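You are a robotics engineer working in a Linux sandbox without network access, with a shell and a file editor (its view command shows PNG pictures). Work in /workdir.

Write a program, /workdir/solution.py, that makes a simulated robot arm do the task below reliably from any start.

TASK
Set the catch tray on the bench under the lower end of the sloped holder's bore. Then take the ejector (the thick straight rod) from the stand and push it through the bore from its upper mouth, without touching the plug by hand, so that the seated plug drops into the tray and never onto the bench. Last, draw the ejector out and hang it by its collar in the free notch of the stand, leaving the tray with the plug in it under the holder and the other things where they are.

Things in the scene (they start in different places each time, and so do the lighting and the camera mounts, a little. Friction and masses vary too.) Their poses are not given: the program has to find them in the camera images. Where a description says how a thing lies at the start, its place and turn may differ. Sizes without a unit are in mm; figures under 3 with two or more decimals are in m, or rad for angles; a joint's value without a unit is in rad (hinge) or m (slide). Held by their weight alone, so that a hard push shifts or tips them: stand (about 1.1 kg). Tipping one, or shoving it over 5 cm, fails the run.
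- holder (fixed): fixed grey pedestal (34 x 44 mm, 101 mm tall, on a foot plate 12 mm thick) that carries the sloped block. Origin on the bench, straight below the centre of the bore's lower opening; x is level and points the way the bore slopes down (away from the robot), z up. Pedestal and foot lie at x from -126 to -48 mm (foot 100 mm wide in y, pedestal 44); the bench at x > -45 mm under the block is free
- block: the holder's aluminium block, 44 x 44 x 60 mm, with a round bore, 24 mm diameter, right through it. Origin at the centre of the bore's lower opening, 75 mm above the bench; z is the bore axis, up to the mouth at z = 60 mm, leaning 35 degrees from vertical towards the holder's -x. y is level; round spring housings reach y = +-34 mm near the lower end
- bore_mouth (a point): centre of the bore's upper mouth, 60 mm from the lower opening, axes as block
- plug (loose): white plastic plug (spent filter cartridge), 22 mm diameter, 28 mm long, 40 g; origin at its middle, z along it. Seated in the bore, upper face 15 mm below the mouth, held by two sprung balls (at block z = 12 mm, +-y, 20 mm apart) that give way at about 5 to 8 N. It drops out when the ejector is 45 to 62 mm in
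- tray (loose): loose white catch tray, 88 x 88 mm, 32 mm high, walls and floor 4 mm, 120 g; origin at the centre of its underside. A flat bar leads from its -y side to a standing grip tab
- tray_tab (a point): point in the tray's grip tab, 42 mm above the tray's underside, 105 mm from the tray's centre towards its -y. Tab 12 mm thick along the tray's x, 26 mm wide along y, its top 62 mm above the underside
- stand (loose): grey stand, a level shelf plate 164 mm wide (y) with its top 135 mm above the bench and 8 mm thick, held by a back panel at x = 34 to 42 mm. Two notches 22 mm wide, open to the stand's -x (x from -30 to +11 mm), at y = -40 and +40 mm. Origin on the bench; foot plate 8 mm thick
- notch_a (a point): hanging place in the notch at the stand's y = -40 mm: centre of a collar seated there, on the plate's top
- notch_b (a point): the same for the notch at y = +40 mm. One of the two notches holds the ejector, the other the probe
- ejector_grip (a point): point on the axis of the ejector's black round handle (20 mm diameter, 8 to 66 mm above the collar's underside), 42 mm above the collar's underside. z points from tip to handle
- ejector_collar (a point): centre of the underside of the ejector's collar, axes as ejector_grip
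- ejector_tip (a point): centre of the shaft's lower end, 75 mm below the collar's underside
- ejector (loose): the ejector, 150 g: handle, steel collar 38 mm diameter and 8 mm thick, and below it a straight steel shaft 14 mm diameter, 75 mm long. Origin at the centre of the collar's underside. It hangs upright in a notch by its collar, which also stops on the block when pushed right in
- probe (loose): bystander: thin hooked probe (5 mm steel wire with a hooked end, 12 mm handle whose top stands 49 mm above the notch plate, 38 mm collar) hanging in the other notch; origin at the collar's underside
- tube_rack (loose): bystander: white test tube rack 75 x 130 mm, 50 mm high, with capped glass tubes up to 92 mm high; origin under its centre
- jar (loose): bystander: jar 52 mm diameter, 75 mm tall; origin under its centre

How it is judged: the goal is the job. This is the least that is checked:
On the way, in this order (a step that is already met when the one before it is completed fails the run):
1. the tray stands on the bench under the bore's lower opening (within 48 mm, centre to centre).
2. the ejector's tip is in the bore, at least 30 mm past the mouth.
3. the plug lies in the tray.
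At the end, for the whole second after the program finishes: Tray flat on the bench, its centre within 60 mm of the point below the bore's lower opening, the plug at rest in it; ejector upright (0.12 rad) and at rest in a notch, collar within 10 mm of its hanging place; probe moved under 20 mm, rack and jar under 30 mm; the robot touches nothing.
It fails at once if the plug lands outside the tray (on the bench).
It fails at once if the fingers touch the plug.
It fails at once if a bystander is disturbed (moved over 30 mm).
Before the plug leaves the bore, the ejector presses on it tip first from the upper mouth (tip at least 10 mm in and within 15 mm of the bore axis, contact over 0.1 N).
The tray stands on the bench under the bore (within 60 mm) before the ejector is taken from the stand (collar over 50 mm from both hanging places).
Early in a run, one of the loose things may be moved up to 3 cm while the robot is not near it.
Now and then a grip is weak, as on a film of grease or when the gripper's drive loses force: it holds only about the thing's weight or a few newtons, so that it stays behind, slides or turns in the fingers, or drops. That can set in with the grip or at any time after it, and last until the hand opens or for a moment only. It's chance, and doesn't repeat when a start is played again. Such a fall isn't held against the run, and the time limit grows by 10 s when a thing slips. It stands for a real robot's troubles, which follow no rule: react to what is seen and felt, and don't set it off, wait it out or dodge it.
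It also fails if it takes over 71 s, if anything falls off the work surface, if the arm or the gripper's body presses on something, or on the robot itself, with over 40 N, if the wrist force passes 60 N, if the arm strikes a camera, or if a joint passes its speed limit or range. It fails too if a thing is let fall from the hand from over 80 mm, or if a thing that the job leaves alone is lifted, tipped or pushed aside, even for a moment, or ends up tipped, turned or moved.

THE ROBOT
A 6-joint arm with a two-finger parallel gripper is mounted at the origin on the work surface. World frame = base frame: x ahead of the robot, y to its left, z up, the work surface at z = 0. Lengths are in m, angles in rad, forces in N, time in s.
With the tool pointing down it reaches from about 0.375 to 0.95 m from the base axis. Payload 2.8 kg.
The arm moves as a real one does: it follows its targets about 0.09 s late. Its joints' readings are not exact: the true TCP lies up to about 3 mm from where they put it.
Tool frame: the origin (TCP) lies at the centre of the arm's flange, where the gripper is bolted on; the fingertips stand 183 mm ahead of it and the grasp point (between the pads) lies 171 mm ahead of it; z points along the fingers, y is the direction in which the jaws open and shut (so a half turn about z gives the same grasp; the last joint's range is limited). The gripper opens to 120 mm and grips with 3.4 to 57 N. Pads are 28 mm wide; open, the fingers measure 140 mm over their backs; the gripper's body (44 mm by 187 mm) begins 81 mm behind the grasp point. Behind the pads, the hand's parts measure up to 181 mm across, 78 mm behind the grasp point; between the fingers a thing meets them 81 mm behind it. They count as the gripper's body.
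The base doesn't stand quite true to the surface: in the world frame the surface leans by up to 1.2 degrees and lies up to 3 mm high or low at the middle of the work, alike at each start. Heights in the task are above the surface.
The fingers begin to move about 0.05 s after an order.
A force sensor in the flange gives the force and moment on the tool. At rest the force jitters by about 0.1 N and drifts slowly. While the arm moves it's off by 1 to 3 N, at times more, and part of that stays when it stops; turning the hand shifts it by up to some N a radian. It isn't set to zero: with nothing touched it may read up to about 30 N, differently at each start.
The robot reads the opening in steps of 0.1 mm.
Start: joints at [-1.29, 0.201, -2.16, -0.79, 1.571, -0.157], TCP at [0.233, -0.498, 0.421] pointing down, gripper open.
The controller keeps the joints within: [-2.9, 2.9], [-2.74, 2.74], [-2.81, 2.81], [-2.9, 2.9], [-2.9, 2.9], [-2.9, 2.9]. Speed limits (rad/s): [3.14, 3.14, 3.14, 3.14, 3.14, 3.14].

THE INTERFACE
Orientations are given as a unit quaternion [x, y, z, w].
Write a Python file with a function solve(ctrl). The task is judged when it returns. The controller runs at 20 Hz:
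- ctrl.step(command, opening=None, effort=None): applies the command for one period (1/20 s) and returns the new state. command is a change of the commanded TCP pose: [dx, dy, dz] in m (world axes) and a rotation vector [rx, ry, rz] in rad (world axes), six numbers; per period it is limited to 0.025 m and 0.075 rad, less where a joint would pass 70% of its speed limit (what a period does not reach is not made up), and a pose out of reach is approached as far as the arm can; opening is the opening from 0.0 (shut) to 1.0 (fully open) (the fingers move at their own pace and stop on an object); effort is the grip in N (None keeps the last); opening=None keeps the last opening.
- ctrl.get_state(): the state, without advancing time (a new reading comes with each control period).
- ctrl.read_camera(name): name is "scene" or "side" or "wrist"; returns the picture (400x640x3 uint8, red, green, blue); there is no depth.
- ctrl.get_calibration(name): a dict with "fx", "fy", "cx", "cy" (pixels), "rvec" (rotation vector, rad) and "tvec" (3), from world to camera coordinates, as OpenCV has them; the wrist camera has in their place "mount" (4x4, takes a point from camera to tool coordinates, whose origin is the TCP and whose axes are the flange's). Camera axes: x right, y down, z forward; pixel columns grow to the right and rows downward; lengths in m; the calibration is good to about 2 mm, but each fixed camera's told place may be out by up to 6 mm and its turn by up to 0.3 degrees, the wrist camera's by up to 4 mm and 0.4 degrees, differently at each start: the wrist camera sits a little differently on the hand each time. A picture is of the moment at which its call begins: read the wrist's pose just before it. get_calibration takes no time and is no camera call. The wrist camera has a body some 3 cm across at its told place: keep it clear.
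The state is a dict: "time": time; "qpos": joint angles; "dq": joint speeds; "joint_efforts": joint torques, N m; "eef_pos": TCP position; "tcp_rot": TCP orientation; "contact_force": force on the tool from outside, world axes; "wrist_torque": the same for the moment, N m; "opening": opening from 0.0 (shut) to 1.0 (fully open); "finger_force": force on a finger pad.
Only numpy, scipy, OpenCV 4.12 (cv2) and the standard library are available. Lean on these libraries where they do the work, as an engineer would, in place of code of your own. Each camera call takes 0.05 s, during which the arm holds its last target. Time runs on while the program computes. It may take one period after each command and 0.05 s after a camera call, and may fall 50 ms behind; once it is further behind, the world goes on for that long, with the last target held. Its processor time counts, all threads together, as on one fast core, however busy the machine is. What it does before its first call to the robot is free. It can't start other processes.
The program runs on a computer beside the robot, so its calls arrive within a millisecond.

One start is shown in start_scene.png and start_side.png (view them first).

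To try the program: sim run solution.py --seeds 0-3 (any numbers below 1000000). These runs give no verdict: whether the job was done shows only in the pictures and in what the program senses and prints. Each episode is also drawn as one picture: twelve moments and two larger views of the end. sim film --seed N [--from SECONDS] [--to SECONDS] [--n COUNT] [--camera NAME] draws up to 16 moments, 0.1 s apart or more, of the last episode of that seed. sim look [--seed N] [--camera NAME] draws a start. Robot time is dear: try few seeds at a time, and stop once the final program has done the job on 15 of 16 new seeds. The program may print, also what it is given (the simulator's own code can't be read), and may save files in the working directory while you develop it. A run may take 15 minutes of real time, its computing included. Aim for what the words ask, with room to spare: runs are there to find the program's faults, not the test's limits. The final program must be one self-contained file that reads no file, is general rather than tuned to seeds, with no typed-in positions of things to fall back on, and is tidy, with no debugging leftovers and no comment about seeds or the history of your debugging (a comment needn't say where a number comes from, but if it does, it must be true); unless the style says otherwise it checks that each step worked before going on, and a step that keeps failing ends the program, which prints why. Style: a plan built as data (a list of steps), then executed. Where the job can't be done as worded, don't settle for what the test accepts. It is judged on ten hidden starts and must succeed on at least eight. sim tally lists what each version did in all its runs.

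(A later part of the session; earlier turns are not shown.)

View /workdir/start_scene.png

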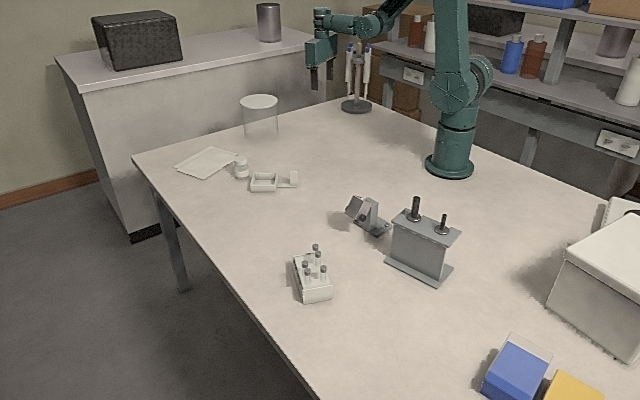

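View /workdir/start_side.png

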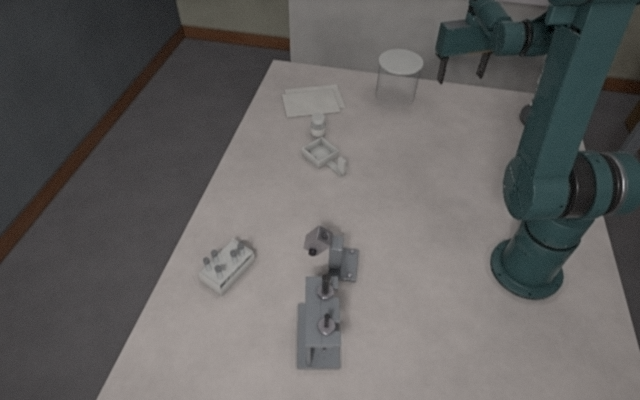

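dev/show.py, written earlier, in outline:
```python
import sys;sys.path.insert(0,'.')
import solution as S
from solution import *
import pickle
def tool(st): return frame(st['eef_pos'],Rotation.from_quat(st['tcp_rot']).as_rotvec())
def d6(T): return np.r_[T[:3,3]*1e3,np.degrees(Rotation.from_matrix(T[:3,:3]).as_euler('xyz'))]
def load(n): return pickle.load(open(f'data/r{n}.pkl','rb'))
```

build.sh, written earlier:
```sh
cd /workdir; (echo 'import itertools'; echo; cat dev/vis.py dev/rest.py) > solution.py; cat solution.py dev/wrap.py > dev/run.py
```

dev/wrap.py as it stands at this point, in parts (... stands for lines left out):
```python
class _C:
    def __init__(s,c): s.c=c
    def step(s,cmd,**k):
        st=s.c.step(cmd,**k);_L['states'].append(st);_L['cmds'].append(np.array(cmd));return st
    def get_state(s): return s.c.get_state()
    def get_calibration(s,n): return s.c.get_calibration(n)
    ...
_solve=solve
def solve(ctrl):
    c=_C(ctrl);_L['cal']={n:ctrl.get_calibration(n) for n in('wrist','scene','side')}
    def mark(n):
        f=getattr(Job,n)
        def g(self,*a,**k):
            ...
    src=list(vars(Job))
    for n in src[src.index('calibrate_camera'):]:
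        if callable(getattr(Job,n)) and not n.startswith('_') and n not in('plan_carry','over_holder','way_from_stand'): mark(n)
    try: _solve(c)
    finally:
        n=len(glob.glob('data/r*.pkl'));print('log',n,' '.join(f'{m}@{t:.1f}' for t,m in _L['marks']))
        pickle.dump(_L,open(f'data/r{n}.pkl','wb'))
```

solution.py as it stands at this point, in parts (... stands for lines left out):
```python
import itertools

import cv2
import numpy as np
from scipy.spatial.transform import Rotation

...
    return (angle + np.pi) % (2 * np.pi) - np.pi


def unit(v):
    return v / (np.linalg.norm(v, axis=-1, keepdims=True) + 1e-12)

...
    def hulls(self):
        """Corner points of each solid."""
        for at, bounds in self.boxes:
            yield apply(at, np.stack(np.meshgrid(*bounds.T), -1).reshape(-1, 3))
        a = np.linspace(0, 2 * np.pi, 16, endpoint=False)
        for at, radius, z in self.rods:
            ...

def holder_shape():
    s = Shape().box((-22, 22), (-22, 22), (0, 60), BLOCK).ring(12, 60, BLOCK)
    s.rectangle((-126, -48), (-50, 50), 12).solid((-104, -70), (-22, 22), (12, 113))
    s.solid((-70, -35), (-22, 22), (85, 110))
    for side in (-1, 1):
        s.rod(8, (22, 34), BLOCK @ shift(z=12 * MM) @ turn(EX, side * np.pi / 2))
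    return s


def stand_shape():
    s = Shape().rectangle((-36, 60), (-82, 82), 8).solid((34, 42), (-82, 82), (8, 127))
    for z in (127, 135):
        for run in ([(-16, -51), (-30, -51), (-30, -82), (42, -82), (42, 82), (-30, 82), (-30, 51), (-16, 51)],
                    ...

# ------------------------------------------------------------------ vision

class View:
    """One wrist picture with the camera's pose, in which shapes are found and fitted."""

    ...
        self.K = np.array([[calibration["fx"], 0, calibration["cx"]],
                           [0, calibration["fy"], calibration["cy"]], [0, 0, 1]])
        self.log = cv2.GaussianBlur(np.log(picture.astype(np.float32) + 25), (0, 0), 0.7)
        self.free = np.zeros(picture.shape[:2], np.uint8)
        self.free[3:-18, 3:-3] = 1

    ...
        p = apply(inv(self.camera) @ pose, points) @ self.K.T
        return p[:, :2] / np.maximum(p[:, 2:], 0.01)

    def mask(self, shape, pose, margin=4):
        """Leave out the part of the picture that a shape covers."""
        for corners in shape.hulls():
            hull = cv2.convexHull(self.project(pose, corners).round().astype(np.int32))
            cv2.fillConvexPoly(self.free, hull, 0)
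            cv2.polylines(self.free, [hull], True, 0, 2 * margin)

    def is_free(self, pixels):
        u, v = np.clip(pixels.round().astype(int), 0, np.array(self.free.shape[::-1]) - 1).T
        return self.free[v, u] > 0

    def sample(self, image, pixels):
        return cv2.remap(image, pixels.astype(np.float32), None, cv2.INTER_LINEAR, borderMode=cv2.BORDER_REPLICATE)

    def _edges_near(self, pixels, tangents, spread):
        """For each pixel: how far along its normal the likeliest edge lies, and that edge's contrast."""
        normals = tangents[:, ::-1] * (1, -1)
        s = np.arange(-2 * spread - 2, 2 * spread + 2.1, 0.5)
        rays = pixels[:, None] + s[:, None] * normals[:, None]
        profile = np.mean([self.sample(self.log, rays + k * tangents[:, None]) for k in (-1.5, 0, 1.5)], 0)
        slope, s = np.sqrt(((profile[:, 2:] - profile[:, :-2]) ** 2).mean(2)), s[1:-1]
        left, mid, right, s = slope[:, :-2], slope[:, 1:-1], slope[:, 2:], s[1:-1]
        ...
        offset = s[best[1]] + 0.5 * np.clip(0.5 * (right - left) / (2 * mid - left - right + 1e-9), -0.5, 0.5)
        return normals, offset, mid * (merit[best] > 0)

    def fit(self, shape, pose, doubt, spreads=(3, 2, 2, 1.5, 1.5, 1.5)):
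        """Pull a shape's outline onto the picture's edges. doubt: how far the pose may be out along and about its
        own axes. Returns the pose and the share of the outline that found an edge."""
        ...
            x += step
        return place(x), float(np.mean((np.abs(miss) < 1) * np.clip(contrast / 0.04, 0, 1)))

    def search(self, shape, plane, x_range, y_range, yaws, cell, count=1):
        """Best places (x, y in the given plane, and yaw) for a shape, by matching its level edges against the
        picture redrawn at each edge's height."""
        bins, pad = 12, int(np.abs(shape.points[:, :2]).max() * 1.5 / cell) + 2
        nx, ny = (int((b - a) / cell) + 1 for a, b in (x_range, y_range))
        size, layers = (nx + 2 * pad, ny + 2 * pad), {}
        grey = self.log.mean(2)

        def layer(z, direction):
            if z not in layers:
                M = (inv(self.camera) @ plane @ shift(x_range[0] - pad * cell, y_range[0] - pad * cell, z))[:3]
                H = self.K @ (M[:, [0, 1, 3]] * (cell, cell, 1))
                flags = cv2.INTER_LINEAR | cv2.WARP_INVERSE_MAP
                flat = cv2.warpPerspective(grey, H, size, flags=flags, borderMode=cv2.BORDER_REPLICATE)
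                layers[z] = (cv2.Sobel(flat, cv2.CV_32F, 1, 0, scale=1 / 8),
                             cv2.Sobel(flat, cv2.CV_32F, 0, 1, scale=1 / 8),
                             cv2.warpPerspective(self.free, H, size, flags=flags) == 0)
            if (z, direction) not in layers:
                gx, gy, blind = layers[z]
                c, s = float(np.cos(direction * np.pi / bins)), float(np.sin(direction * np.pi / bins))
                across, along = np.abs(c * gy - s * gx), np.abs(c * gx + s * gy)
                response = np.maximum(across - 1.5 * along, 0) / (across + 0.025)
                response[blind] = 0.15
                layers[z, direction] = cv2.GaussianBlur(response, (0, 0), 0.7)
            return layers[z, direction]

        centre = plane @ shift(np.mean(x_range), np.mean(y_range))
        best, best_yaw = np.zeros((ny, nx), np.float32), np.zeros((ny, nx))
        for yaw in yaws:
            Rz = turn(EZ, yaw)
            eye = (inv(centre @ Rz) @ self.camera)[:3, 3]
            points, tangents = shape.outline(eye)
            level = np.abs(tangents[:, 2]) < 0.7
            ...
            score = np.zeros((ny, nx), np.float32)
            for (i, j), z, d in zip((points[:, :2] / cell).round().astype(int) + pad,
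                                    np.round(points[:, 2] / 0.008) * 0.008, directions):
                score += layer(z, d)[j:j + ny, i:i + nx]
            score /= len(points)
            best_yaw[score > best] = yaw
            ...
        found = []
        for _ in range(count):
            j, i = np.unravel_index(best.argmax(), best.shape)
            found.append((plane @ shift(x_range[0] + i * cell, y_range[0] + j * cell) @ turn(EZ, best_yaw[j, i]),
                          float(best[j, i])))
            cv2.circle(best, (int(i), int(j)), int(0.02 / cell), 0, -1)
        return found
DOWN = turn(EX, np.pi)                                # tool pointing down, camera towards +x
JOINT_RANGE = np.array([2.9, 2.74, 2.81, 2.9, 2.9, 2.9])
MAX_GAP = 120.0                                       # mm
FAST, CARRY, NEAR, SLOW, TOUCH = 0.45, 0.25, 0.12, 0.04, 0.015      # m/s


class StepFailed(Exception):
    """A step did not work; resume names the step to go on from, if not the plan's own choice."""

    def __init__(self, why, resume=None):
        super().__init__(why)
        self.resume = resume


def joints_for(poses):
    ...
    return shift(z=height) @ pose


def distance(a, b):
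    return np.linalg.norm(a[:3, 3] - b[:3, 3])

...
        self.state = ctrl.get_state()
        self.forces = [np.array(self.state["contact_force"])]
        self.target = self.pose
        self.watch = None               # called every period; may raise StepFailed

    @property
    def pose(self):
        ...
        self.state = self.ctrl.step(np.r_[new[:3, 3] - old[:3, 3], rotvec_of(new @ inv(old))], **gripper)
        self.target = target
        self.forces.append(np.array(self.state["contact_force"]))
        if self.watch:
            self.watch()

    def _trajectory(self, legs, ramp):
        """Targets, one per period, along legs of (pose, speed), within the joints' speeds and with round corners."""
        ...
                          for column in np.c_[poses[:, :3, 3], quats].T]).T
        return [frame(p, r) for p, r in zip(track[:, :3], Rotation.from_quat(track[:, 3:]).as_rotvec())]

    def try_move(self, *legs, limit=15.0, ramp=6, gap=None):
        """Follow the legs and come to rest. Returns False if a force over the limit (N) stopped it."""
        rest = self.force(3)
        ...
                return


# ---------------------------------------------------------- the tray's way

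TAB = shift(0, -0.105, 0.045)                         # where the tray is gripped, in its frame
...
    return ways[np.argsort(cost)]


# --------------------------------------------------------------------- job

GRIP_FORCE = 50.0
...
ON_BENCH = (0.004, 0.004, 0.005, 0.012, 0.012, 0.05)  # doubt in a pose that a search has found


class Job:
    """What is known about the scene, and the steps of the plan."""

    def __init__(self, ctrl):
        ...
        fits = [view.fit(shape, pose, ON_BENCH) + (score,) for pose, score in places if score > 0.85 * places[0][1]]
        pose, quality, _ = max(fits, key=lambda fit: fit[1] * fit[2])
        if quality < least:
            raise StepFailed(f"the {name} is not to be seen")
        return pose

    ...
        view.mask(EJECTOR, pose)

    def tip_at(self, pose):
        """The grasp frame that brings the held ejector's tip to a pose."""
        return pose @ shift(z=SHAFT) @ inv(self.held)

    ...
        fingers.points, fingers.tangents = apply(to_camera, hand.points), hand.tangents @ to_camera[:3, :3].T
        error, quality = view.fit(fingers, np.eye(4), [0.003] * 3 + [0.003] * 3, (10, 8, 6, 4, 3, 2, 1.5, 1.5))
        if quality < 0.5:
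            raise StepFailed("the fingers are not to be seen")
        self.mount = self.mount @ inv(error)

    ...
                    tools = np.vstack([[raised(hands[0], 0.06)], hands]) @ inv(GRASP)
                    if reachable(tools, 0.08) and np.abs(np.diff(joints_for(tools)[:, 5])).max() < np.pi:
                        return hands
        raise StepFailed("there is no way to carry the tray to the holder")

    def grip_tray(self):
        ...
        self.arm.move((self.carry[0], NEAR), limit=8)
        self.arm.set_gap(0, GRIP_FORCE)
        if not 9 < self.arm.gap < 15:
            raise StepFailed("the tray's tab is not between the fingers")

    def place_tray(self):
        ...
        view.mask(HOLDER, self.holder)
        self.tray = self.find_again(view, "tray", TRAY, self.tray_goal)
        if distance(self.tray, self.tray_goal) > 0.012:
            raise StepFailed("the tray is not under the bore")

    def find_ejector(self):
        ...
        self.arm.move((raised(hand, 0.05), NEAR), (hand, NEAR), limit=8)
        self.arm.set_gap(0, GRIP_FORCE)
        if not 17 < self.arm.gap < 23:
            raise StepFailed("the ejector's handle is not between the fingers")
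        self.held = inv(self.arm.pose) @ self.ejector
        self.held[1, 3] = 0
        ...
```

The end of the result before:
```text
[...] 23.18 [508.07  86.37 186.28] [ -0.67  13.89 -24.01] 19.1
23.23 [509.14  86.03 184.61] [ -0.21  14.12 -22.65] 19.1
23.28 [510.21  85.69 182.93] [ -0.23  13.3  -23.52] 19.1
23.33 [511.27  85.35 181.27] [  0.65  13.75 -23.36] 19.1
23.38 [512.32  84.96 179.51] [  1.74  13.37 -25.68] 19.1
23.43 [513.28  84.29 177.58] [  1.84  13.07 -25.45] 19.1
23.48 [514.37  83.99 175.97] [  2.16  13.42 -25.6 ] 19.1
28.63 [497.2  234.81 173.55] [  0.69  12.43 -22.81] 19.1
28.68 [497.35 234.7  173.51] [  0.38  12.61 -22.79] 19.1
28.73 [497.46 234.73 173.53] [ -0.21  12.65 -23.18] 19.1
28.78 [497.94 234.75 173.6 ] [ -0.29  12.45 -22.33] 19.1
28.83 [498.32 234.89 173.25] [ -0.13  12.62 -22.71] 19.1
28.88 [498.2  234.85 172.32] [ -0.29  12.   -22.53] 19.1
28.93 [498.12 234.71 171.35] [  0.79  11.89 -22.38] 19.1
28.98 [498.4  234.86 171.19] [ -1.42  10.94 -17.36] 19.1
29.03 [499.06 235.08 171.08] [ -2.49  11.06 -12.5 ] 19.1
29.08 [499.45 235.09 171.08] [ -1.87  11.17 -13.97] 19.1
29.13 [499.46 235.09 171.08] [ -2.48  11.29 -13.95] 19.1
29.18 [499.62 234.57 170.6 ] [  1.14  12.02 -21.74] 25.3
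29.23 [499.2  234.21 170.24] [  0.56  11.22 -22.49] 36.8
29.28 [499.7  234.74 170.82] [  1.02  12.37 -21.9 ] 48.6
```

```bash
cd /workdir; python3 - <<'E'
s=open('dev/vis.py').read()
s=s.replace('''    s.rectangle((-126, -48), (-50, 50), 12).solid((-104, -70), (-22, 22), (12, 113))
    s.solid((-70, -35), (-22, 22), (85, 110))
''','''    s.box((-126, -48), (-50, 50), (0, 12))
    s.solid((-104, -70), (-22, 22), (12, 113)).solid((-70, -35), (-22, 22), (85, 110))
''')
s=s.replace("Shape().rectangle((-36, 60), (-82, 82), 8).solid","Shape().box((-36, 60), (-82, 82), (0, 8)).solid")
s=s.replace('''    def mask(self, shape, pose, margin=4):
        """Leave out the part of the picture that a shape covers."""
''','''    def without(self, shape, pose, margin=4):
        """This view with the part that a shape covers left out."""
        view = copy.copy(self)
        view.free = self.free.copy()
''').replace('''            cv2.fillConvexPoly(self.free, hull, 0)
            cv2.polylines(self.free, [hull], True, 0, 2 * margin)
''','''            cv2.fillConvexPoly(view.free, hull, 0)
            cv2.polylines(view.free, [hull], True, 0, 2 * margin)
        return view
''')
s=s.replace('''        self.free = np.zeros''','''        self.grey = self.log.mean(2)
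        self.free = np.zeros''')
s=s.replace("        grey = self.log.mean(2)\n\n","\n").replace("warpPerspective(grey,","warpPerspective(self.grey,")
s=s.replace('''        u, v = np.clip(pixels.round().astype(int), 0, np.array(self.free.shape[::-1]) - 1).T
        return self.free[v, u] > 0

    def sample(self, image, pixels):
        return cv2.remap(image, pixels.astype(np.float32), None, cv2.INTER_LINEAR, borderMode=cv2.BORDER_REPLICATE)
''','''        return sample(self.free, np.atleast_3d(pixels.T).T.reshape(-1, pixels.shape[-2], 2)).reshape(pixels.shape[:-1]) > 0
'''.replace("np.atleast_3d(pixels.T).T.reshape","pixels.reshape"))
s=s.replace("self.sample(","sample(")
s=s.replace('''class View:''','''def sample(image, pixels):
    """The image's values at a grid (rows x columns x 2) of pixels."""
    return cv2.remap(image, pixels.astype(np.float32), None, cv2.INTER_LINEAR, borderMode=cv2.BORDER_REPLICATE)


def edge_response(gx, gy, cos, sin):
    """How much (0 to 1) a gradient looks like an edge that runs in the direction (cos, sin)."""
    across, along = np.abs(cos * gy - sin * gx), np.abs(cos * gx + sin * gy)
    return np.maximum(across - 1.5 * along, 0) / (across + 0.025)


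UNSEEN = 0.15       # response given to an edge that can't be seen


class View:''')
s=s.replace('''                c, s = float(np.cos(direction * np.pi / bins)), float(np.sin(direction * np.pi / bins))
                across, along = np.abs(c * gy - s * gx), np.abs(c * gx + s * gy)
                response = np.maximum(across - 1.5 * along, 0) / (across + 0.025)
                response[blind] = 0.15
''','''                angle = np.float32(direction * np.pi / bins)
                response = edge_response(gx, gy, np.cos(angle), np.sin(angle))
                response[blind] = UNSEEN
''')
s=s.replace("spreads=(3, 2, 2, 1.5, 1.5, 1.5)","spreads=(4, 3, 2, 2, 1.5, 1.5)")
s+='''
    def match(self, shape, poses, offsets, count):
        """The best few of the poses, each tried with all the offsets (in its own frame)."""
        smooth = cv2.GaussianBlur(self.grey, (0, 0), 1.2)
        gx, gy = (cv2.Sobel(smooth, cv2.CV_32F, i, 1 - i, scale=1 / 8) for i in (1, 0))
        found = []
        for pose in poses:
            points, tangents = (a[::2] for a in shape.outline((inv(pose) @ self.camera)[:3, 3]))
            along = unit(self.project(pose, points + MM * tangents) - self.project(pose, points)).astype(np.float32)
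            M = self.K @ (inv(self.camera) @ pose)[:3]
            p = (offsets @ M[:, :3].T).astype(np.float32)[:, None] + apply(M, points).astype(np.float32)
            pixels = p[..., :2] / p[..., 2:]
            response = edge_response(sample(gx, pixels), sample(gy, pixels), *along.T)
            scores = np.where(self.is_free(pixels), response, UNSEEN).mean(1)
            found.append((pose @ frame(offsets[scores.argmax()]), scores.max()))
        return [pose for pose, _ in sorted(found, key=lambda item: -item[1])[:count]]

    def darkness(self, pose, points):
        """How much darker (log ratio) the picture is at the points than it is overall."""
        return np.median(self.grey[::4, ::4]) - np.median(sample(self.grey, self.project(pose, points)[None]))
'''
s=s.replace('''def unit(v)''','''def grid(x=(0,), y=(0,), z=(0,)):
    return np.stack(np.meshgrid(x, y, z), -1).reshape(-1, 3)


def unit(v)''').replace("np.stack(np.meshgrid(*bounds.T), -1).reshape(-1, 3)","grid(*bounds.T)")
open('dev/vis.py','w').write(s)

r=open('dev/rest.py').read()
r=r[:r.index('# --------------------------------------------------------------------- job')]
r=r.replace('''    """A step did not work; resume names the step to go on from, if not the plan's own choice."""

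    def __init__(self, why, resume=None):
        super().__init__(why)
        self.resume = resume
''','''    """A step did not work."""
''')
r=r.replace('''        self.watch = None               # called every period; may raise StepFailed
''','''        self.gripping = False
''').replace('''        if self.watch:
            self.watch()
''','')
a=r.index('    def try_move');b=r.index('# ---------------------------------------------------------- the tray')
r=r[:a]+'''    def try_move(self, *legs, limit=15.0, ramp=6, gap=None, precise=False):
        """Follow the legs and come to rest. Returns False if a force over the limit (N) stopped it."""
        rest, start = self.force(3), self.target
        gripper = {} if gap is None else {"opening": gap / MAX_GAP}
        for target in self._trajectory(legs, ramp) + [None] * 2:
            self.step(target, **gripper)
            if self.gripping and self.gap < 6:
                self.halt()
                raise StepFailed("the fingers lost what they held")
            if np.linalg.norm(self.force() - rest) > limit + FORCE_PER_RADIAN * angle_between(start, self.target):
                self.halt()
                return False
        self.settle()
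        if precise:
            self.trim()
        return True

    def move(self, *legs, **options):
        if not self.try_move(*legs, **options):
            raise StepFailed("the hand met something on its way")

    def travel(self, goal, gap):
        """Take the empty hand to a pose, passing over everything on the bench."""
        ends = [raised(pose, max(0, CLEAR_HEIGHT - pose[2, 3])) for pose in (self.target, goal)]
        if distance(self.target, goal) < 0.05 and angle_between(self.target, goal) < 0.3:
            ends = []
        elif self.target[2, 3] < CLEAR_HEIGHT - 0.05:
            self.move((ends.pop(0), FAST), ramp=4)
        self.move(*[(pose, FAST) for pose in ends + [goal]], gap=gap)

    def halt(self):
        """Take the target back to where the hand is."""
        for target in between(self.target, self.pose, [0.5, 1]):
            self.step(target)
        self.settle()

    def settle(self):
        for _ in range(10):
            before = self.pose
            self.step()
            if distance(before, self.pose) < 0.4 * MM:
                return

    def trim(self):
        """Command away the error that the servos leave at rest."""
        goal = self.target
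        for _ in range(4):
            self.target = between(goal, self.pose, [0.3])[0]
            self.step(goal)

    def set_gap(self, gap, effort=None):
        """Work the fingers and wait until they stop."""
        self.gripping = gap == 0
        for period in range(40):
            before = self.gap
            self.step(opening=gap / MAX_GAP, effort=effort)
            if period >= 3 and abs(self.gap - before) < 0.15:
                return


'''+r[b:]
r=r.replace('''def distance(a, b):''','''def angle_between(a, b):
    return np.arccos(np.clip((np.trace(a[:3, :3].T @ b[:3, :3]) - 1) / 2, -1, 1))


def distance(a, b):''')
r=r.replace("0.04, 0.015      # m/s\n","""0.04, 0.012      # m/s
CLEAR_HEIGHT = 0.235                                  # of the grasp point, to pass over the hanging ejector
FORCE_PER_RADIAN = 8.0                                # allowance for the force sensor's shift as the hand turns
""")
open('dev/arm.py','w').write(r)
E
cat > dev/job.py <<'E'
# --------------------------------------------------------------------- job

GRIP_FORCE = 55.0
GRIP_LEAN = np.radians(20)      # of the hand against the ejector: shows the shaft to the camera, eases the elbow
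GRIP_HEIGHT = 0.029             # over the collar's underside: low, so that a sliding collar soon meets the fingers
SHAFT = 0.075
PUSH_DEPTH = 0.070
PLUG_GONE_DEPTH = 0.064
HANDLE_CORE = grid(z=np.linspace(0.03, 0.064, 12))
LYING = shift(z=0.019) @ turn(EY, np.radians(-81))      # ejector resting on its collar and its tip, tip towards +x
LYING_EJECTOR = Shape().rod(7, (-75, 0), LYING).rod(19, (0, 8), LYING).rod(10, (8, 66), LYING)
FINGERS_OUTLINE = Shape().rectangle((-75, -10), (-32, 32), 0).points[::3, :2]      # over a lying ejector

# How far a pose may be out before it is fitted: along its x, y, z (m) and about them (rad).
ON_BENCH = (0.004, 0.004, 0.002, 0.004, 0.004, 0.05)
HANGING = (0.003, 0.003, 0.0007, 0.003, 0.003, 1e-6)
IN_BORE = (0.003, 0.003, 0.002, 0.03, 0.03, 1e-6)
IN_HAND = (0.003, 0.0007, 0.003, 0.005, 0.04, 1e-6)
FALLEN = (0.005, 0.005, 0.005, 0.1, 0.1, 1e-6)


def best(fits):
    return max(fits, key=lambda fit: fit[1])


class Job:
    """What is known about the scene, and the steps of the plan."""

    def __init__(self, ctrl):
        self.ctrl, self.arm = ctrl, Arm(ctrl)
        self.calibration = ctrl.get_calibration("wrist")
        self.mount = inv(GRASP) @ np.array(self.calibration["mount"])       # camera in the grasp frame
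        self.attempt = 0                # how often the present step has failed before
        self.bench = 0.0                # height of the work surface
        self.holder = self.stand = self.rack = self.tray = self.tray_goal = self.ejector = None     # poses
        self.jars = []                  # places where the jar may be
        self.carry = None               # grasp frames along the tray's way
        self.notch = None               # the ejector's notch, in the stand's frame
        self.held = None                # the ejector in the grasp frame
        self.place = "notch"            # of the ejector: "notch", "bore", "bench" or "air"
        self.plug_out = False
        self.empty_tray = None          # picture of the tray's inside before the plug falls

    # Seeing

    def look(self):
        self.arm.state = self.ctrl.get_state()
        hand = self.arm.pose
        view = View(self.ctrl.read_camera("wrist"), self.calibration, hand @ self.mount)
        return view.without(hand_shape(self.arm.gap), hand @ inv(GRASP))

    def look_from(self, base, eye, at):
        """Take a picture from eye towards a point, both in the frame base, from a little aside on a retry."""
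        eye = apply(base, np.add(eye, (0, 0.04 * (0, 1, -1)[self.attempt % 3], 0)))
        z = unit(apply(base, at) - eye)
        x = unit(np.cross(z, base[:3, 0]))
        camera = frame(eye)
        camera[:3, :3] = np.c_[x, np.cross(z, x), z]
        self.arm.travel(camera @ inv(self.mount), MAX_GAP)
        return self.look()

    def survey(self, y):
        """Look down on a stretch of the workspace; returns the view and the middle of what it covers."""
        return self.look_from(shift(y=y), (0.40, 0, 0.6), (0.49, 0, 0)), shift(0.61, y)

    def level(self, pose):
        return frame((pose[0, 3], pose[1, 3], self.bench), EZ * yaw_of(pose))

    def find(self, view, name, shape, around, reach, yaws, cell=0.0025, least=0.45):
        """Search the bench for a thing within reach (m) of a pose, at the given turns (degrees) from it."""
        places = view.search(shape, self.level(around), reach, np.radians(yaws), cell, 2)
        fits = []
        for pose, score in places:
            if score > 0.85 * places[0][1]:
                ray = pose[:3, 3] - view.camera[:3, 3]
                for height in (0, -0.003, 0.003):
                    fitted, quality = view.fit(shape, frame(ray * height / ray[2]) @ pose, ON_BENCH)
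                    fits.append((fitted, quality * score, quality))
        pose, _, quality = best(fits)
        if quality < least:
            raise StepFailed(f"the {name} is not to be seen")
        return pose

    def find_again(self, view, name, shape, pose, reach=0.045):
        return self.find(view, name, shape, pose, reach, np.arange(-20, 21, 2), 0.0015)

    def obstacles(self):
        """Footprints (pose, x, y, radius; mm) of what stands on the bench, and of what reaches up to the gripper."""
        low = [(self.holder, (-126, -48), (-50, 50), 0), (self.stand, (-36, 60), (-82, 82), 0),
               (self.rack, (-38, 38), (-65, 65), 0)] + [(jar, (0, 0), (0, 0), 36) for jar in self.jars]
        tall = [(self.holder, (-65, 0), (-22, 22), 0), (self.stand, (-30, 42), (-82, 82), 0)]
        return low, tall

    def grip(self, what, width):
        self.arm.set_gap(0, GRIP_FORCE)
        if abs(self.arm.gap - width) > 3.5:
            raise StepFailed(f"the {what} is not between the fingers")

    def check_grip(self):
        if self.arm.state["finger_force"] < GRIP_FORCE / 2:
            raise StepFailed("the grip has lost its force")

    # Steps: the scene

    def calibrate_camera(self):
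        """Correct the camera's told mount so that the fingers appear where they are."""
        if self.attempt:
            self.survey(0.0)
        view = View(self.ctrl.read_camera("wrist"), self.calibration, np.eye(4))
        hand, fingers = hand_shape(self.arm.gap), Shape()
        to_camera = inv(GRASP @ self.mount)
        fingers.points, fingers.tangents = apply(to_camera, hand.points), hand.tangents @ to_camera[:3, :3].T
        error, quality = view.fit(fingers, np.eye(4), [0.003] * 6, (10, 8, 6, 4, 3, 2, 1.5, 1.5))
        if quality < 0.5:
            raise StepFailed("the fingers are not to be seen")
        self.mount = self.mount @ inv(error)

    def find_fixtures(self):
        view, middle = self.survey(0.15)
        self.stand = self.find(view, "stand", STAND, middle, 0.28, np.arange(-72, 73, 4))
        view = view.without(STAND, self.stand, 2)
        self.holder = self.find(view, "holder", HOLDER, middle, 0.3, np.arange(-60, 61, 5))
        view = view.without(HOLDER, self.holder)
        self.rack = self.find(view, "rack", RACK, middle, 0.28, np.arange(0, 180, 6), least=0)

    # Steps: the tray

    def release_tray(self):
        """Lower the tray until the bench is felt, let go, and rise off the tab."""
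        self.arm.gripping = False
        height = self.arm.target[2, 3] - min(self.carry, key=lambda hand: distance(hand, self.arm.target))[2, 3]
        rest = raised(self.arm.target, -height)
        if height < 0.006 or self.arm.try_move((raised(rest, 0.004), NEAR), limit=5, ramp=3):
            self.arm.try_move((raised(rest, -0.003), TOUCH), limit=3, ramp=2)
        self.arm.set_gap(44)
        self.arm.move((raised(rest, 0.05), CARRY), ramp=3)

    def find_tray(self):
        view, middle = self.survey(-0.27 if self.tray is None else np.clip(self.arm.pose[1, 3], -0.3, -0.1))
        view = view.without(HOLDER, self.holder).without(STAND, self.stand).without(RACK, self.rack)
        self.tray = self.find(view, "tray", TRAY, middle, 0.28, np.arange(0, 360, 6))
        if not self.jars:
            jars = view.without(TRAY, self.tray).search(JAR, middle, 0.28, [0], 0.002, 2)
            self.jars = [pose for pose, score in jars if score > 0.85 * jars[0][1]]

    def plan_carry(self):
        """Choose the grip on the tab; returns the grasp frames that take the tray along the bench to its place."""
        low, tall = self.obstacles()
        goals = [self.holder @ shift(x) for x in (0.018, 0.012, 0.006)]     # the plug flies a little forward
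        self.tray_goal = max(goals, key=lambda goal: min(clearance(planar(goal), TRAY_OUTLINE, low), 0.012))
        heights = np.linspace(self.tray[2, 3], self.holder[2, 3], 3)[[0, 1, 2, 2]]
        ways = tray_ways(self.tray, self.tray_goal, low, tall)
        for choice, leans in ((ways[:8], (0,)), (ways, (0, 0.25, -0.25))):
            for way in choice:
                stops = np.c_[way, heights]
                stops = np.vstack([*np.linspace(stops[:-1], stops[1:], 4, endpoint=False, axis=1), stops[-1]])
                trays = np.array([frame((x, y, z), EZ * yaw) for x, y, yaw, z in stops])
                for lean, side in itertools.product(leans, (1, -1)):
                    hands = trays @ TAB @ turn(EZ, side * np.pi / 2) @ turn(EY, lean) @ DOWN
                    tools = np.vstack([[raised(hands[0], 0.07), raised(hands[0], 0.19)], hands]) @ inv(GRASP)
                    if reachable(tools, 0.08) and np.abs(np.diff(joints_for(tools)[:, 5])).max() < np.pi:
                        return hands
        raise StepFailed("there is no way to carry the tray to the holder")

    def grip_tray(self):
        self.carry = self.plan_carry()
        for _ in range(3):
            self.arm.travel(raised(self.carry[0], 0.07), 80)
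            expected = self.tray
            self.tray = self.find_again(self.look().without(HOLDER, self.holder), "tray", TRAY, expected)
            self.carry = self.plan_carry()
            if distance(expected @ TAB, self.tray @ TAB) < 0.012 and angle_between(self.arm.target, self.carry[0]) < 0.3:
                break
        else:
            raise StepFailed("the tray is never where it was expected")
        self.arm.move((raised(self.carry[0], 0.04), NEAR), gap=44, ramp=4)
        self.arm.move((self.carry[0], NEAR), limit=7, ramp=4)
        self.grip("tray's tab", 12)

    def carry_tray(self):
        """Carry it just clear of the bench, so that a slip does no harm."""
        self.arm.move((raised(self.carry[0], TRAY_LIFT), NEAR), ramp=3)
        self.check_grip()
        self.arm.move(*[(raised(hand, TRAY_LIFT), CARRY if i < 8 else NEAR) for i, hand in enumerate(self.carry[1:])],
                      limit=8)

    def see_tray_in_place(self):
        """Check the tray's place under the bore; returns a picture of its inside, 1 mm to the pixel."""
        view = self.look_from(self.level(self.holder), (0.14, -0.02, 0.37), (0, -0.01, 0.05))
        self.holder = self.find_again(view, "holder", HOLDER, self.holder, 0.012)
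        self.tray = self.find_again(view.without(HOLDER, self.holder), "tray", TRAY, self.tray_goal)
        if distance(self.tray, self.tray_goal) > (0.03 if self.plug_out else 0.01):
            raise StepFailed("the tray is not under the bore")
        inside = np.arange(-36, 37) * MM
        pixels = view.project(self.tray, grid(inside, inside, [0.012]))
        return sample(view.grey, pixels.reshape(len(inside), -1, 2))

    def check_tray(self):
        self.empty_tray = self.see_tray_in_place()
        self.bench = (self.holder[2, 3] + self.tray[2, 3]) / 2

    # Steps: the ejector

    def tip_at(self, pose):
        """The grasp frame that brings the held ejector's tip to a pose."""
        return pose @ shift(z=SHAFT) @ inv(self.held)

    def in_bore(self, depth):
        return self.tip_at(self.holder @ MOUTH @ shift(z=-depth))

    def in_notch(self, lift, x=0.0):
        return self.tip_at(self.level(self.stand) @ shift(x, z=self.stand[2, 3] - self.bench + lift - SHAFT) @ self.notch)

    def see_held(self, view):
        """Measure how the ejector sits between the pads; returns how far its tip has moved there."""
        hand, before = self.arm.pose, self.held
        upright = hand @ inv(shift(z=GRIP_HEIGHT) @ DOWN)
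        pivot = shift(z=GRIP_HEIGHT)
        leans = [upright @ pivot @ turn(EY, -lean) @ inv(pivot) for lean in np.radians(np.arange(-30, 76, 3))]
        slides = grid(x=np.arange(-10, 11, 2) * MM, z=np.arange(-48, 9, 1.5) * MM)
        fits = [view.fit(EJECTOR, pose, IN_HAND) for pose in view.match(EJECTOR, leans, slides, 3)]
        pose, quality = view.fit(EJECTOR, hand @ before, IN_HAND)
        pose, quality = best(fits + [(pose, quality + 0.06)])
        if quality < 0.4:
            raise StepFailed("the ejector is not to be seen in the hand")
        self.held = inv(hand) @ pose
        return distance(before @ shift(z=-SHAFT), self.held @ shift(z=-SHAFT))

    def see_slide(self):
        """With its shaft hidden, measure how far the ejector has slid out of the fingers (m)."""
        view, hand = self.look(), self.arm.pose
        slides = grid(x=np.arange(-4, 5) * MM, z=np.arange(-48, 9) * MM)
        starts = [hand @ self.held] + view.match(EJECTOR_HEAD, [hand @ self.held], slides, 1)
        fits = [view.fit(EJECTOR_HEAD, pose, IN_HAND[:4] + (0.01, 1e-6)) for pose in starts]
        slide = -(inv(hand @ self.held) @ best(fits)[0])[2, 3]
        if abs(slide) > 0.003:
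            self.held = self.held @ shift(z=-slide)
        return slide

    def check_no_slide(self):
        if self.see_slide() > 0.005:
            raise StepFailed("the ejector slides in the fingers")
        self.check_grip()

    def ejector_in_notch(self):
        view = self.look_from(self.level(self.stand), (0.07, 0, 0.42), (-0.02, 0, 0.135))
        self.stand = self.find_again(view, "stand", STAND, self.stand)
        fits = []
        for notch in NOTCHES if self.notch is None else [self.notch]:
            places = grid(np.arange(-24, 8) * MM, np.arange(-6, 7) * MM)
            pose, = view.match(EJECTOR_HEAD, [self.stand @ notch], places, 1)
            pose, _ = view.fit(EJECTOR_HEAD, pose, HANGING)
            fits.append((pose, self.handle_evidence(view, pose), notch))
        pose, evidence, notch = best(fits)
        if evidence < 0.5:
            return None
        self.notch = notch
        return pose

    def handle_evidence(self, view, pose):
        """How well (0 to 1) the picture shows the ejector's thick black handle at a pose."""
        points, _ = HANDLE_TOP.outline((inv(pose) @ view.camera)[:3, 3])
        inner, outer = (sample(view.grey, view.project(pose, points * (k, k, 1))[None]) for k in (0.8, 1.25))
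        return np.mean((outer - inner > 0.15) & (inner < np.median(view.grey) - 0.3))

    def ejector_in_bore(self):
        view = self.look_from(self.level(self.holder), (0.02, 0, 0.42), (-0.06, 0, 0.14))
        leans = [self.holder @ MOUTH @ turn(EY, -sag) for sag in np.radians(np.arange(-6, 31, 3))]
        places = grid(np.arange(-6, 7, 1.5) * MM, np.arange(-6, 7, 1.5) * MM, np.arange(0, 62, 2) * MM)
        pose, quality = best([view.fit(EJECTOR_HEAD, pose, IN_BORE) for pose in view.match(EJECTOR_HEAD, leans, places, 3)])
        return pose if quality > 0.45 and self.handle_evidence(view, pose) > 0.5 else None

    def ejector_on_bench(self):
        for y in (self.stand[1, 3] + self.holder[1, 3]) / 2 + np.array([0, -0.2, 0.15]):
            view, middle = self.survey(y)
            places = view.search(LYING_EJECTOR, middle @ shift(-0.05), 0.3, np.radians(np.arange(0, 360, 6)), 0.0025, 8)
            fits = [view.fit(EJECTOR, pose @ LYING, FALLEN) for pose, _ in places
                    if view.darkness(pose @ LYING, HANDLE_CORE) > 0.6]
            if fits and best(fits)[1] > 0.55:
                return best(fits)[0]
        return None

    def find_ejector(self):
        """Look for it where it was last known to be; if it has been handled, also where it may have fallen."""
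        finders = {"notch": self.ejector_in_notch, "bore": self.ejector_in_bore, "bench": self.ejector_on_bench}
        order = {"notch": ["notch", "bench"], "bore": ["bore", "bench"]}.get(self.place, ["bench", "notch", "bore"])
        for place in order if self.notch is not None else ["notch"]:
            self.ejector = finders[place]()
            if self.ejector is not None:
                self.place = place
                return
        self.place = "air"
        raise StepFailed("the ejector is not to be seen")

    def grasp_for_ejector(self):
        if self.place != "bench":
            return self.ejector @ shift(z=GRIP_HEIGHT) @ turn(EY, GRIP_LEAN) @ DOWN
        tipward = -self.ejector[:3, 2]
        grip = apply(self.ejector, (0, 0, GRIP_HEIGHT + 0.004))
        grip[2] = max(grip[2], self.bench + 0.022)
        low, tall = self.obstacles()
        hands = []
        for skew, lean in itertools.product((0, 0.2, -0.2, 0.4, -0.4), (0.55, 0.3)):
            base = frame(grip, EZ * (np.arctan2(tipward[1], tipward[0]) + skew))
            hand = base @ turn(EY, -lean) @ DOWN
            body = apply(hand, grid((-0.022, 0.022), np.linspace(-0.094, 0.094, 12), (-0.08, -0.12)))[:, :2]
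            room = min(clearance(planar(base @ shift(0.033)), FINGERS_OUTLINE, low), clearance(np.zeros(3), body, tall))
            if reachable(np.array([hand, raised(hand, 0.22), hand @ shift(z=-0.065)]) @ inv(GRASP)):
                hands.append((hand, min(room, 0.008) - 0.01 * abs(skew)))
        if not hands:
            raise StepFailed("the fallen ejector is out of reach")
        return best(hands)[0]

    def grip_ejector(self):
        doubt = {"notch": HANGING, "bore": IN_BORE, "bench": FALLEN}[self.place]
        shape = EJECTOR if self.place == "bench" else EJECTOR_HEAD
        self.arm.travel(self.grasp_for_ejector() @ shift(z=-0.065), 56)
        view = self.look()
        near = np.arange(-6, 7, 1.5) * MM
        starts = [self.ejector] + view.match(shape, [self.ejector], grid(near, near, near if shape is EJECTOR else (0,)), 1)
        self.ejector, quality = best([view.fit(shape, pose, doubt) for pose in starts])
        if quality < 0.35:
            raise StepFailed("the ejector is no longer where it was seen")
        hand = self.grasp_for_ejector()
        self.arm.move((hand @ shift(z=-0.05), NEAR), (hand, NEAR), limit=7, ramp=4, precise=True, gap=46)
        self.held = between_pads(inv(self.arm.pose) @ self.ejector)
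        self.grip("ejector's handle", 20)

    def lift_ejector(self):
        """Lift it clear, with a check of the grip while it can't yet fall."""
        start = self.arm.target
        self.arm.move((raised(start, 0.025), NEAR), limit=7, ramp=4)
        if self.place == "notch":
            self.check_no_slide()
            self.place = "air"
            self.arm.move((self.in_notch(SHAFT + 0.017), NEAR), limit=7, ramp=4)
        else:
            self.see_held(self.look())
            self.check_grip()
            self.place = "air"
            self.arm.move((raised(start, 0.26 - start[2, 3]), CARRY), limit=7)
            self.arm.move((raised(self.way_to_bore()[1], 0.07), CARRY))

    def way_to_bore(self):
        """Grasp frames from before the notch, past the front of the stand, to before the bore's mouth."""
        side = np.sign((inv(self.stand) @ self.holder)[1, 3])
        before = self.in_notch(SHAFT + 0.017, -0.055)
        past = frame(self.stand[:3, 1] * (side * 0.07 - self.notch[1, 3])) @ before
        return [before, past, self.in_bore(-0.04)]

    def bring_to_bore(self):
        """Bring the tip before the mouth, and line it up by sight of both in one picture."""
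        self.arm.move(*[(pose, CARRY) for pose in self.way_to_bore()], (self.in_bore(-0.022), NEAR), limit=7)
        for _ in range(3):
            view, before = self.look(), self.held
            moved = self.see_held(view)
            if angle_between(before, self.held) > 0.25:
                raise StepFailed("the ejector has turned in the fingers")
            view = view.without(EJECTOR, self.arm.pose @ self.held)
            self.holder, _ = view.fit(HOLDER, self.holder, (0.003, 0.003, 0.002, 0.003, 0.003, 0.01))
            if moved < 0.004:
                return
            self.arm.move((self.in_bore(-0.022), NEAR), limit=7)
        raise StepFailed("the ejector keeps moving in the fingers")

    def enter_bore(self):
        self.arm.move((self.in_bore(-0.007), NEAR), limit=7, ramp=3, precise=True)
        if not self.arm.try_move((self.in_bore(0.011), SLOW), limit=5, ramp=3):
            self.arm.move((self.in_bore(-0.04), NEAR), limit=30)
            raise StepFailed("the ejector's tip missed the bore")
        self.place = "bore"

    def depth(self):
        return SHAFT - (inv(self.holder @ MOUTH) @ self.arm.pose @ self.held)[2, 3]

    def push_plug(self):
        for _ in range(3):
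            self.arm.try_move((self.in_bore(PUSH_DEPTH), SLOW), limit=18, ramp=3)
            self.see_slide()
            if self.depth() > PLUG_GONE_DEPTH:
                self.plug_out = True
                return
        raise StepFailed("the ejector won't go right in")

    def draw_out(self):
        """Draw it out, with a check of the grip while it can't yet fall."""
        self.arm.move((self.in_bore(0.048), NEAR), limit=12, ramp=4)
        self.check_no_slide()
        self.place = "air"
        self.arm.move((self.in_bore(-0.025), NEAR), limit=12, ramp=3)

    def hang_ejector(self):
        """Take it to the stand, line it up by sight, and lower it until the collar is felt to rest."""
        way = self.way_to_bore()[::-1]
        nearest = np.argmin([distance(pose, self.arm.target) for pose in way])
        self.arm.move(*[(pose, CARRY) for pose in way[max(nearest, 1):]], limit=7)
        for _ in range(3):
            view = self.look()
            moved = self.see_held(view)
            self.stand, _ = view.without(EJECTOR, self.arm.pose @ self.held).fit(STAND, self.stand, ON_BENCH)
            if moved < 0.005:
                break
            self.arm.move((self.way_to_bore()[0], NEAR), limit=7)
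        self.arm.move((self.in_notch(SHAFT + 0.012), CARRY), limit=5, ramp=4, precise=True)
        if not self.arm.try_move((self.in_notch(SHAFT - 0.01), SLOW), limit=4, ramp=3):
            self.arm.move((raised(self.arm.target, 0.02), NEAR), limit=30)
            raise StepFailed("the ejector's tip missed the notch")
        self.place = "notch"

    def release_ejector(self):
        """Lower it onto its collar (or the bench, if it has hardly left it), let go, and back off."""
        self.arm.gripping = False
        if self.held is not None and self.arm.gap > 6:
            seat = {"notch": self.in_notch, "bore": lambda lift: self.in_bore(SHAFT - lift),
                    "bench": lambda lift: raised(self.ejector @ inv(self.held), lift)}[self.place]
            if self.arm.try_move((seat(0.004), NEAR if self.place == "notch" else SLOW), limit=12, ramp=4):
                self.arm.try_move((seat(-0.004), TOUCH), limit=3, ramp=2)
        self.held = None
        self.arm.set_gap(50)
        self.arm.move((self.arm.target @ shift(z=-0.065), CARRY), ramp=4)

    def check_ejector(self):
        pose = self.ejector_in_notch()
        if pose is None or distance(pose, self.stand @ self.notch) > 0.006:
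            raise StepFailed("the ejector does not hang in its place")

    def check_plug(self):
        change = self.see_tray_in_place() - self.empty_tray
        change = cv2.GaussianBlur(np.abs(change - np.median(change)), (0, 0), 1.5)
        if np.count_nonzero(change > 0.07) < 100:
            raise StepFailed("the plug is not to be seen in the tray")


# -------------------------------------------------------------------- plan

class Step(NamedTuple):
    name: str
    action: Callable                    # checks its own outcome and raises StepFailed
    retry_from: str = ""                # the step to go back to when it fails, if not itself
    needed: Callable = lambda job: True


TRAY_AGAIN, EJECTOR_AGAIN = "let go of the tray", "put the ejector back"
MAX_FAILURES = 4                        # of one step

PLAN = [
    Step("calibrate the wrist camera", Job.calibrate_camera),
    Step("find the holder and the stand", Job.find_fixtures),
    Step(TRAY_AGAIN, Job.release_tray, needed=lambda job: job.arm.gap < 50),
    Step("find the tray", Job.find_tray),
    Step("grip the tray", Job.grip_tray, TRAY_AGAIN),
    Step("carry the tray under the bore", Job.carry_tray, TRAY_AGAIN),
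    Step("set the tray down", Job.release_tray, TRAY_AGAIN),
    Step("check the tray's place", Job.check_tray, TRAY_AGAIN),

    Step(EJECTOR_AGAIN, Job.hang_ejector, needed=lambda job: job.place == "air" and 6 < job.arm.gap < 30),
    Step("let go of the ejector", Job.release_ejector, needed=lambda job: job.arm.gap < 50),
    Step("find the ejector", Job.find_ejector),
    Step("grip the ejector", Job.grip_ejector, EJECTOR_AGAIN),
    Step("lift the ejector", Job.lift_ejector, EJECTOR_AGAIN,
         needed=lambda job: job.place == "bench" or job.place == "notch" and not job.plug_out),
    Step("bring it to the bore", Job.bring_to_bore, EJECTOR_AGAIN,
         needed=lambda job: job.place == "air" and not job.plug_out),
    Step("enter the bore", Job.enter_bore, EJECTOR_AGAIN, needed=lambda job: job.place == "air" and not job.plug_out),
    Step("push the plug out", Job.push_plug, EJECTOR_AGAIN, needed=lambda job: not job.plug_out),
    Step("draw the ejector out", Job.draw_out, EJECTOR_AGAIN, needed=lambda job: job.place == "bore"),
    Step("hang it in its notch", Job.hang_ejector, EJECTOR_AGAIN, needed=lambda job: job.place == "air"),
    Step("leave it hanging", Job.release_ejector, EJECTOR_AGAIN),
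    Step("check that it hangs", Job.check_ejector, EJECTOR_AGAIN),
    Step("check that the plug is in the tray", Job.check_plug),
]


def solve(ctrl):
    job, failures = Job(ctrl), Counter()
    names = [step.name for step in PLAN]
    index = 0
    while index < len(PLAN):
        step = PLAN[index]
        job.attempt = failures[step.name]
        try:
            if step.needed(job):
                step.action(job)
            index += 1
        except StepFailed as failure:
            failures[step.name] += 1
            print(f"{job.arm.state['time']:.1f} s, {step.name}: {failure}")
            if failures[step.name] >= MAX_FAILURES:
                print(f"Giving up: '{step.name}' failed {MAX_FAILURES} times.")
                return
            index = names.index(step.retry_from or step.name)
    print("Done: the plug is in the tray and the ejector hangs in its notch.")
E
python3 - <<'E'
import re
s=open('/workdir/dev/vis.py').read()
s=s.replace("def search(self, shape, plane, x_range, y_range, yaws, cell, count=1):","def search(self, shape, plane, reach, yaws, cell, count):")
a=s.index('        """Best places (x, y');b=s.index('        def layer')
s=s[:a]+'''        """The best few (pose, score) for a shape standing on a plane, within reach of that frame's origin:
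        its level edges are matched against the picture redrawn at each edge's height."""
        bins, pad = 12, int(np.abs(shape.points[:, :2]).max() * 1.5 / cell) + 2
        n = int(2 * reach / cell) + 1
        size, layers = (n + 2 * pad, n + 2 * pad), {}

'''+s[b:]
s=s.replace("shift(x_range[0] - pad * cell, y_range[0] - pad * cell, z)","shift(-reach - pad * cell, -reach - pad * cell, z)")
s=s.replace("        centre = plane @ shift(np.mean(x_range), np.mean(y_range))\n","").replace("inv(centre @ Rz)","inv(plane @ Rz)")
s=s.replace("(ny, nx)","(n, n)").replace("j:j + ny, i:i + nx","j:j + n, i:i + n")
s=s.replace('''            found.append((plane @ shift(x_range[0] + i * cell, y_range[0] + j * cell) @ turn(EZ, best_yaw[j, i]),
                          float(best[j, i])))''','''            found.append((plane @ shift(i * cell - reach, j * cell - reach) @ turn(EZ, best_yaw[j, i]), best[j, i]))''')
s=re.sub(r'\bbest_yaw\b','top_yaw',s); a=s.index('        best, top_yaw');b=s.index('    def match'); s=s[:a]+re.sub(r'\bbest\b','top',s[a:b])+s[b:]
s=s.replace("JAR = ","HANDLE_TOP = Shape().ring(10, 66)\nJAR = ")
s=s.replace("import cv2\n","import copy\nimport itertools\nfrom collections import Counter\nfrom typing import Callable, NamedTuple\n\nimport cv2\n")
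open('/workdir/dev/vis.py','w').write(s)
j=open('/workdir/dev/job.py').read()
j=j.replace('''class Job:''','''def between_pads(ejector):
    """The pose, in the grasp frame, that an ejector takes once the pads have centred it."""
    axis = ejector[:3, 2]
    return shift(ejector[0, 3], 0, ejector[2, 3]) @ turn(EY, np.arctan2(-axis[0], -axis[2])) @ DOWN


class Job:''')
open('/workdir/dev/job.py','w').write(j)
w=open('/workdir/dev/wrap.py').read()
a=w.index('    def mark(n)');b=w.index('    try: _solve')
w=w[:a]+'''    def mark(st):
        def g(self):
            n=st.action.__name__;_cur[0]=n;_L['marks'].append((ctrl.get_state()['time'],n));_L['mount']=self.mount;_job[0]=self
            _L.setdefault('jobs',[]).append({k:v for k,v in vars(self).items() if k not in('ctrl','arm')})
            return st.action(self)
        return st._replace(action=g)
    PLAN[:]=[mark(s) for s in PLAN]
'''+w[b:]
w=w.replace("_cur=['']","_cur=[''];_job=[None]\nINJECT=None")
w=w.replace("        st=s.c.step(cmd,**k)","""        if INJECT and _cur[0]==INJECT[0] and not _L.get('inj'):
            _L['n']=_L.get('n',0)+1
            if _L['n']>=INJECT[1]: _L['inj']=[INJECT[2]]
        if _L.get('inj'):
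            _L['inj'][0]-=1
            if _L['inj'][0]>=0: k=dict(k,**INJECT[3])
            elif _L['inj'][0]==-1 and 'opening' not in k: k=dict(opening=0.,effort=55.)
        st=s.c.step(cmd,**k)""")
w=w.replace("' '.join(f'{m}@{t:.1f}' for t,m in _L['marks'])","' '.join(f'{m}@{t:.0f}' for t,m in _L['marks']) if len(_L['marks'])!=18 else ''")
open('/workdir/dev/wrap.py','w').write(w)
E
echo 'cd /workdir; cat dev/vis.py dev/arm.py dev/job.py > solution.py; cat solution.py dev/wrap.py > dev/run.py' > dev/build.sh; sh dev/build.sh
cat > dev/t5.py <<'E'
import sys;sys.path.insert(0,'dev')
from show import *
import time
L=load(0)
class C:
    def get_state(s): return L['views'][s.i][1]
    def read_camera(s,n): return L['views'][s.i][2]
    def get_calibration(s,n): return L['cal'][n]
c=C();c.i=0;j=Job(c);j.calibrate_camera();j.arm.travel=lambda *a:None
c.i=1;j.find_fixtures();print(d6(j.stand),d6(j.holder),d6(j.rack))
c.i=2;j.find_tray();print(d6(j.tray),[d6(x) for x in j.jars]);j.plan_carry()
c.i=4;j.check_tray();print(d6(j.holder),d6(j.tray))
c.i=5;f=j.handle_evidence;j.handle_evidence=lambda v,p:(print('ev',f(v,p)),f(v,p))[1];j.find_ejector();print(d6(j.stand),d6(j.ejector))
j.held=between_pads(inv(j.grasp_for_ejector())@j.ejector);print(d6(DOWN@j.held),d6(DOWN@inv(j.grasp_for_ejector())@j.ejector))
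h=j.held
for c.i in (8,9,10,12,13):
    j.held=h;t=time.process_time();m=j.see_held(j.look());print(c.i,m,d6(DOWN@j.held),time.process_time()-t)
for c.i in (7,8,11):
    j.held=h;print(c.i,j.see_slide())
c.i=15;j.plug_out=True;j.check_plug()
E
python3 dev/t5.py
```

```text
[492.6 273.4   1.8  -0.6   0.5  -6.8] [572.5  67.3   0.3  -0.1   0.4 -16.8] [768.8 185.7  -1.8  -0.1   0.3  15. ]
[ 596.3 -257.2   -3.8   -0.     0.1    6.8] [array([ 734., -396.,    0.,    0.,    0.,    0.])]
[574.1  66.7  -2.8  -0.4  -0.  -16.8] [586.8  62.6  -4.2   0.    0.1 -16.6]
ev 0.875
ev 0.25
[497.1 275.8  -3.8  -0.1  -0.2  -6.5] [488.5 236.  131.1  -0.1  -0.1  -6.5]
[  9.9  -0.  -27.3  -0.  -20.    0. ] [  9.9   0.  -27.3  -0.  -20.   -0. ]
8 0.01205791608860601 [  9.8   0.1 -38.8   0.  -19.   -0. ] 0.11231589399999997
9 0.06903832585945396 [ -5.5  -0.1 -58.2  -0.   15.2  -0. ] 0.10789923599999973
10 0.001893191819614493 [  8.   -0.1 -30.   -0.1 -21.9   0. ] 0.10191092300000015
12 0.07028332363374272 [ -6.7   0.1 -62.3  -0.   13.2  -0. ] 0.09776272100000005
13 0.012710073636168369 [  9.5   0.3 -38.9   0.1 -18.2  -0. ] 0.10040792999999981
7 0.011830021679336528
8 0.012968570365625876
11 0.010592624843026588
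```

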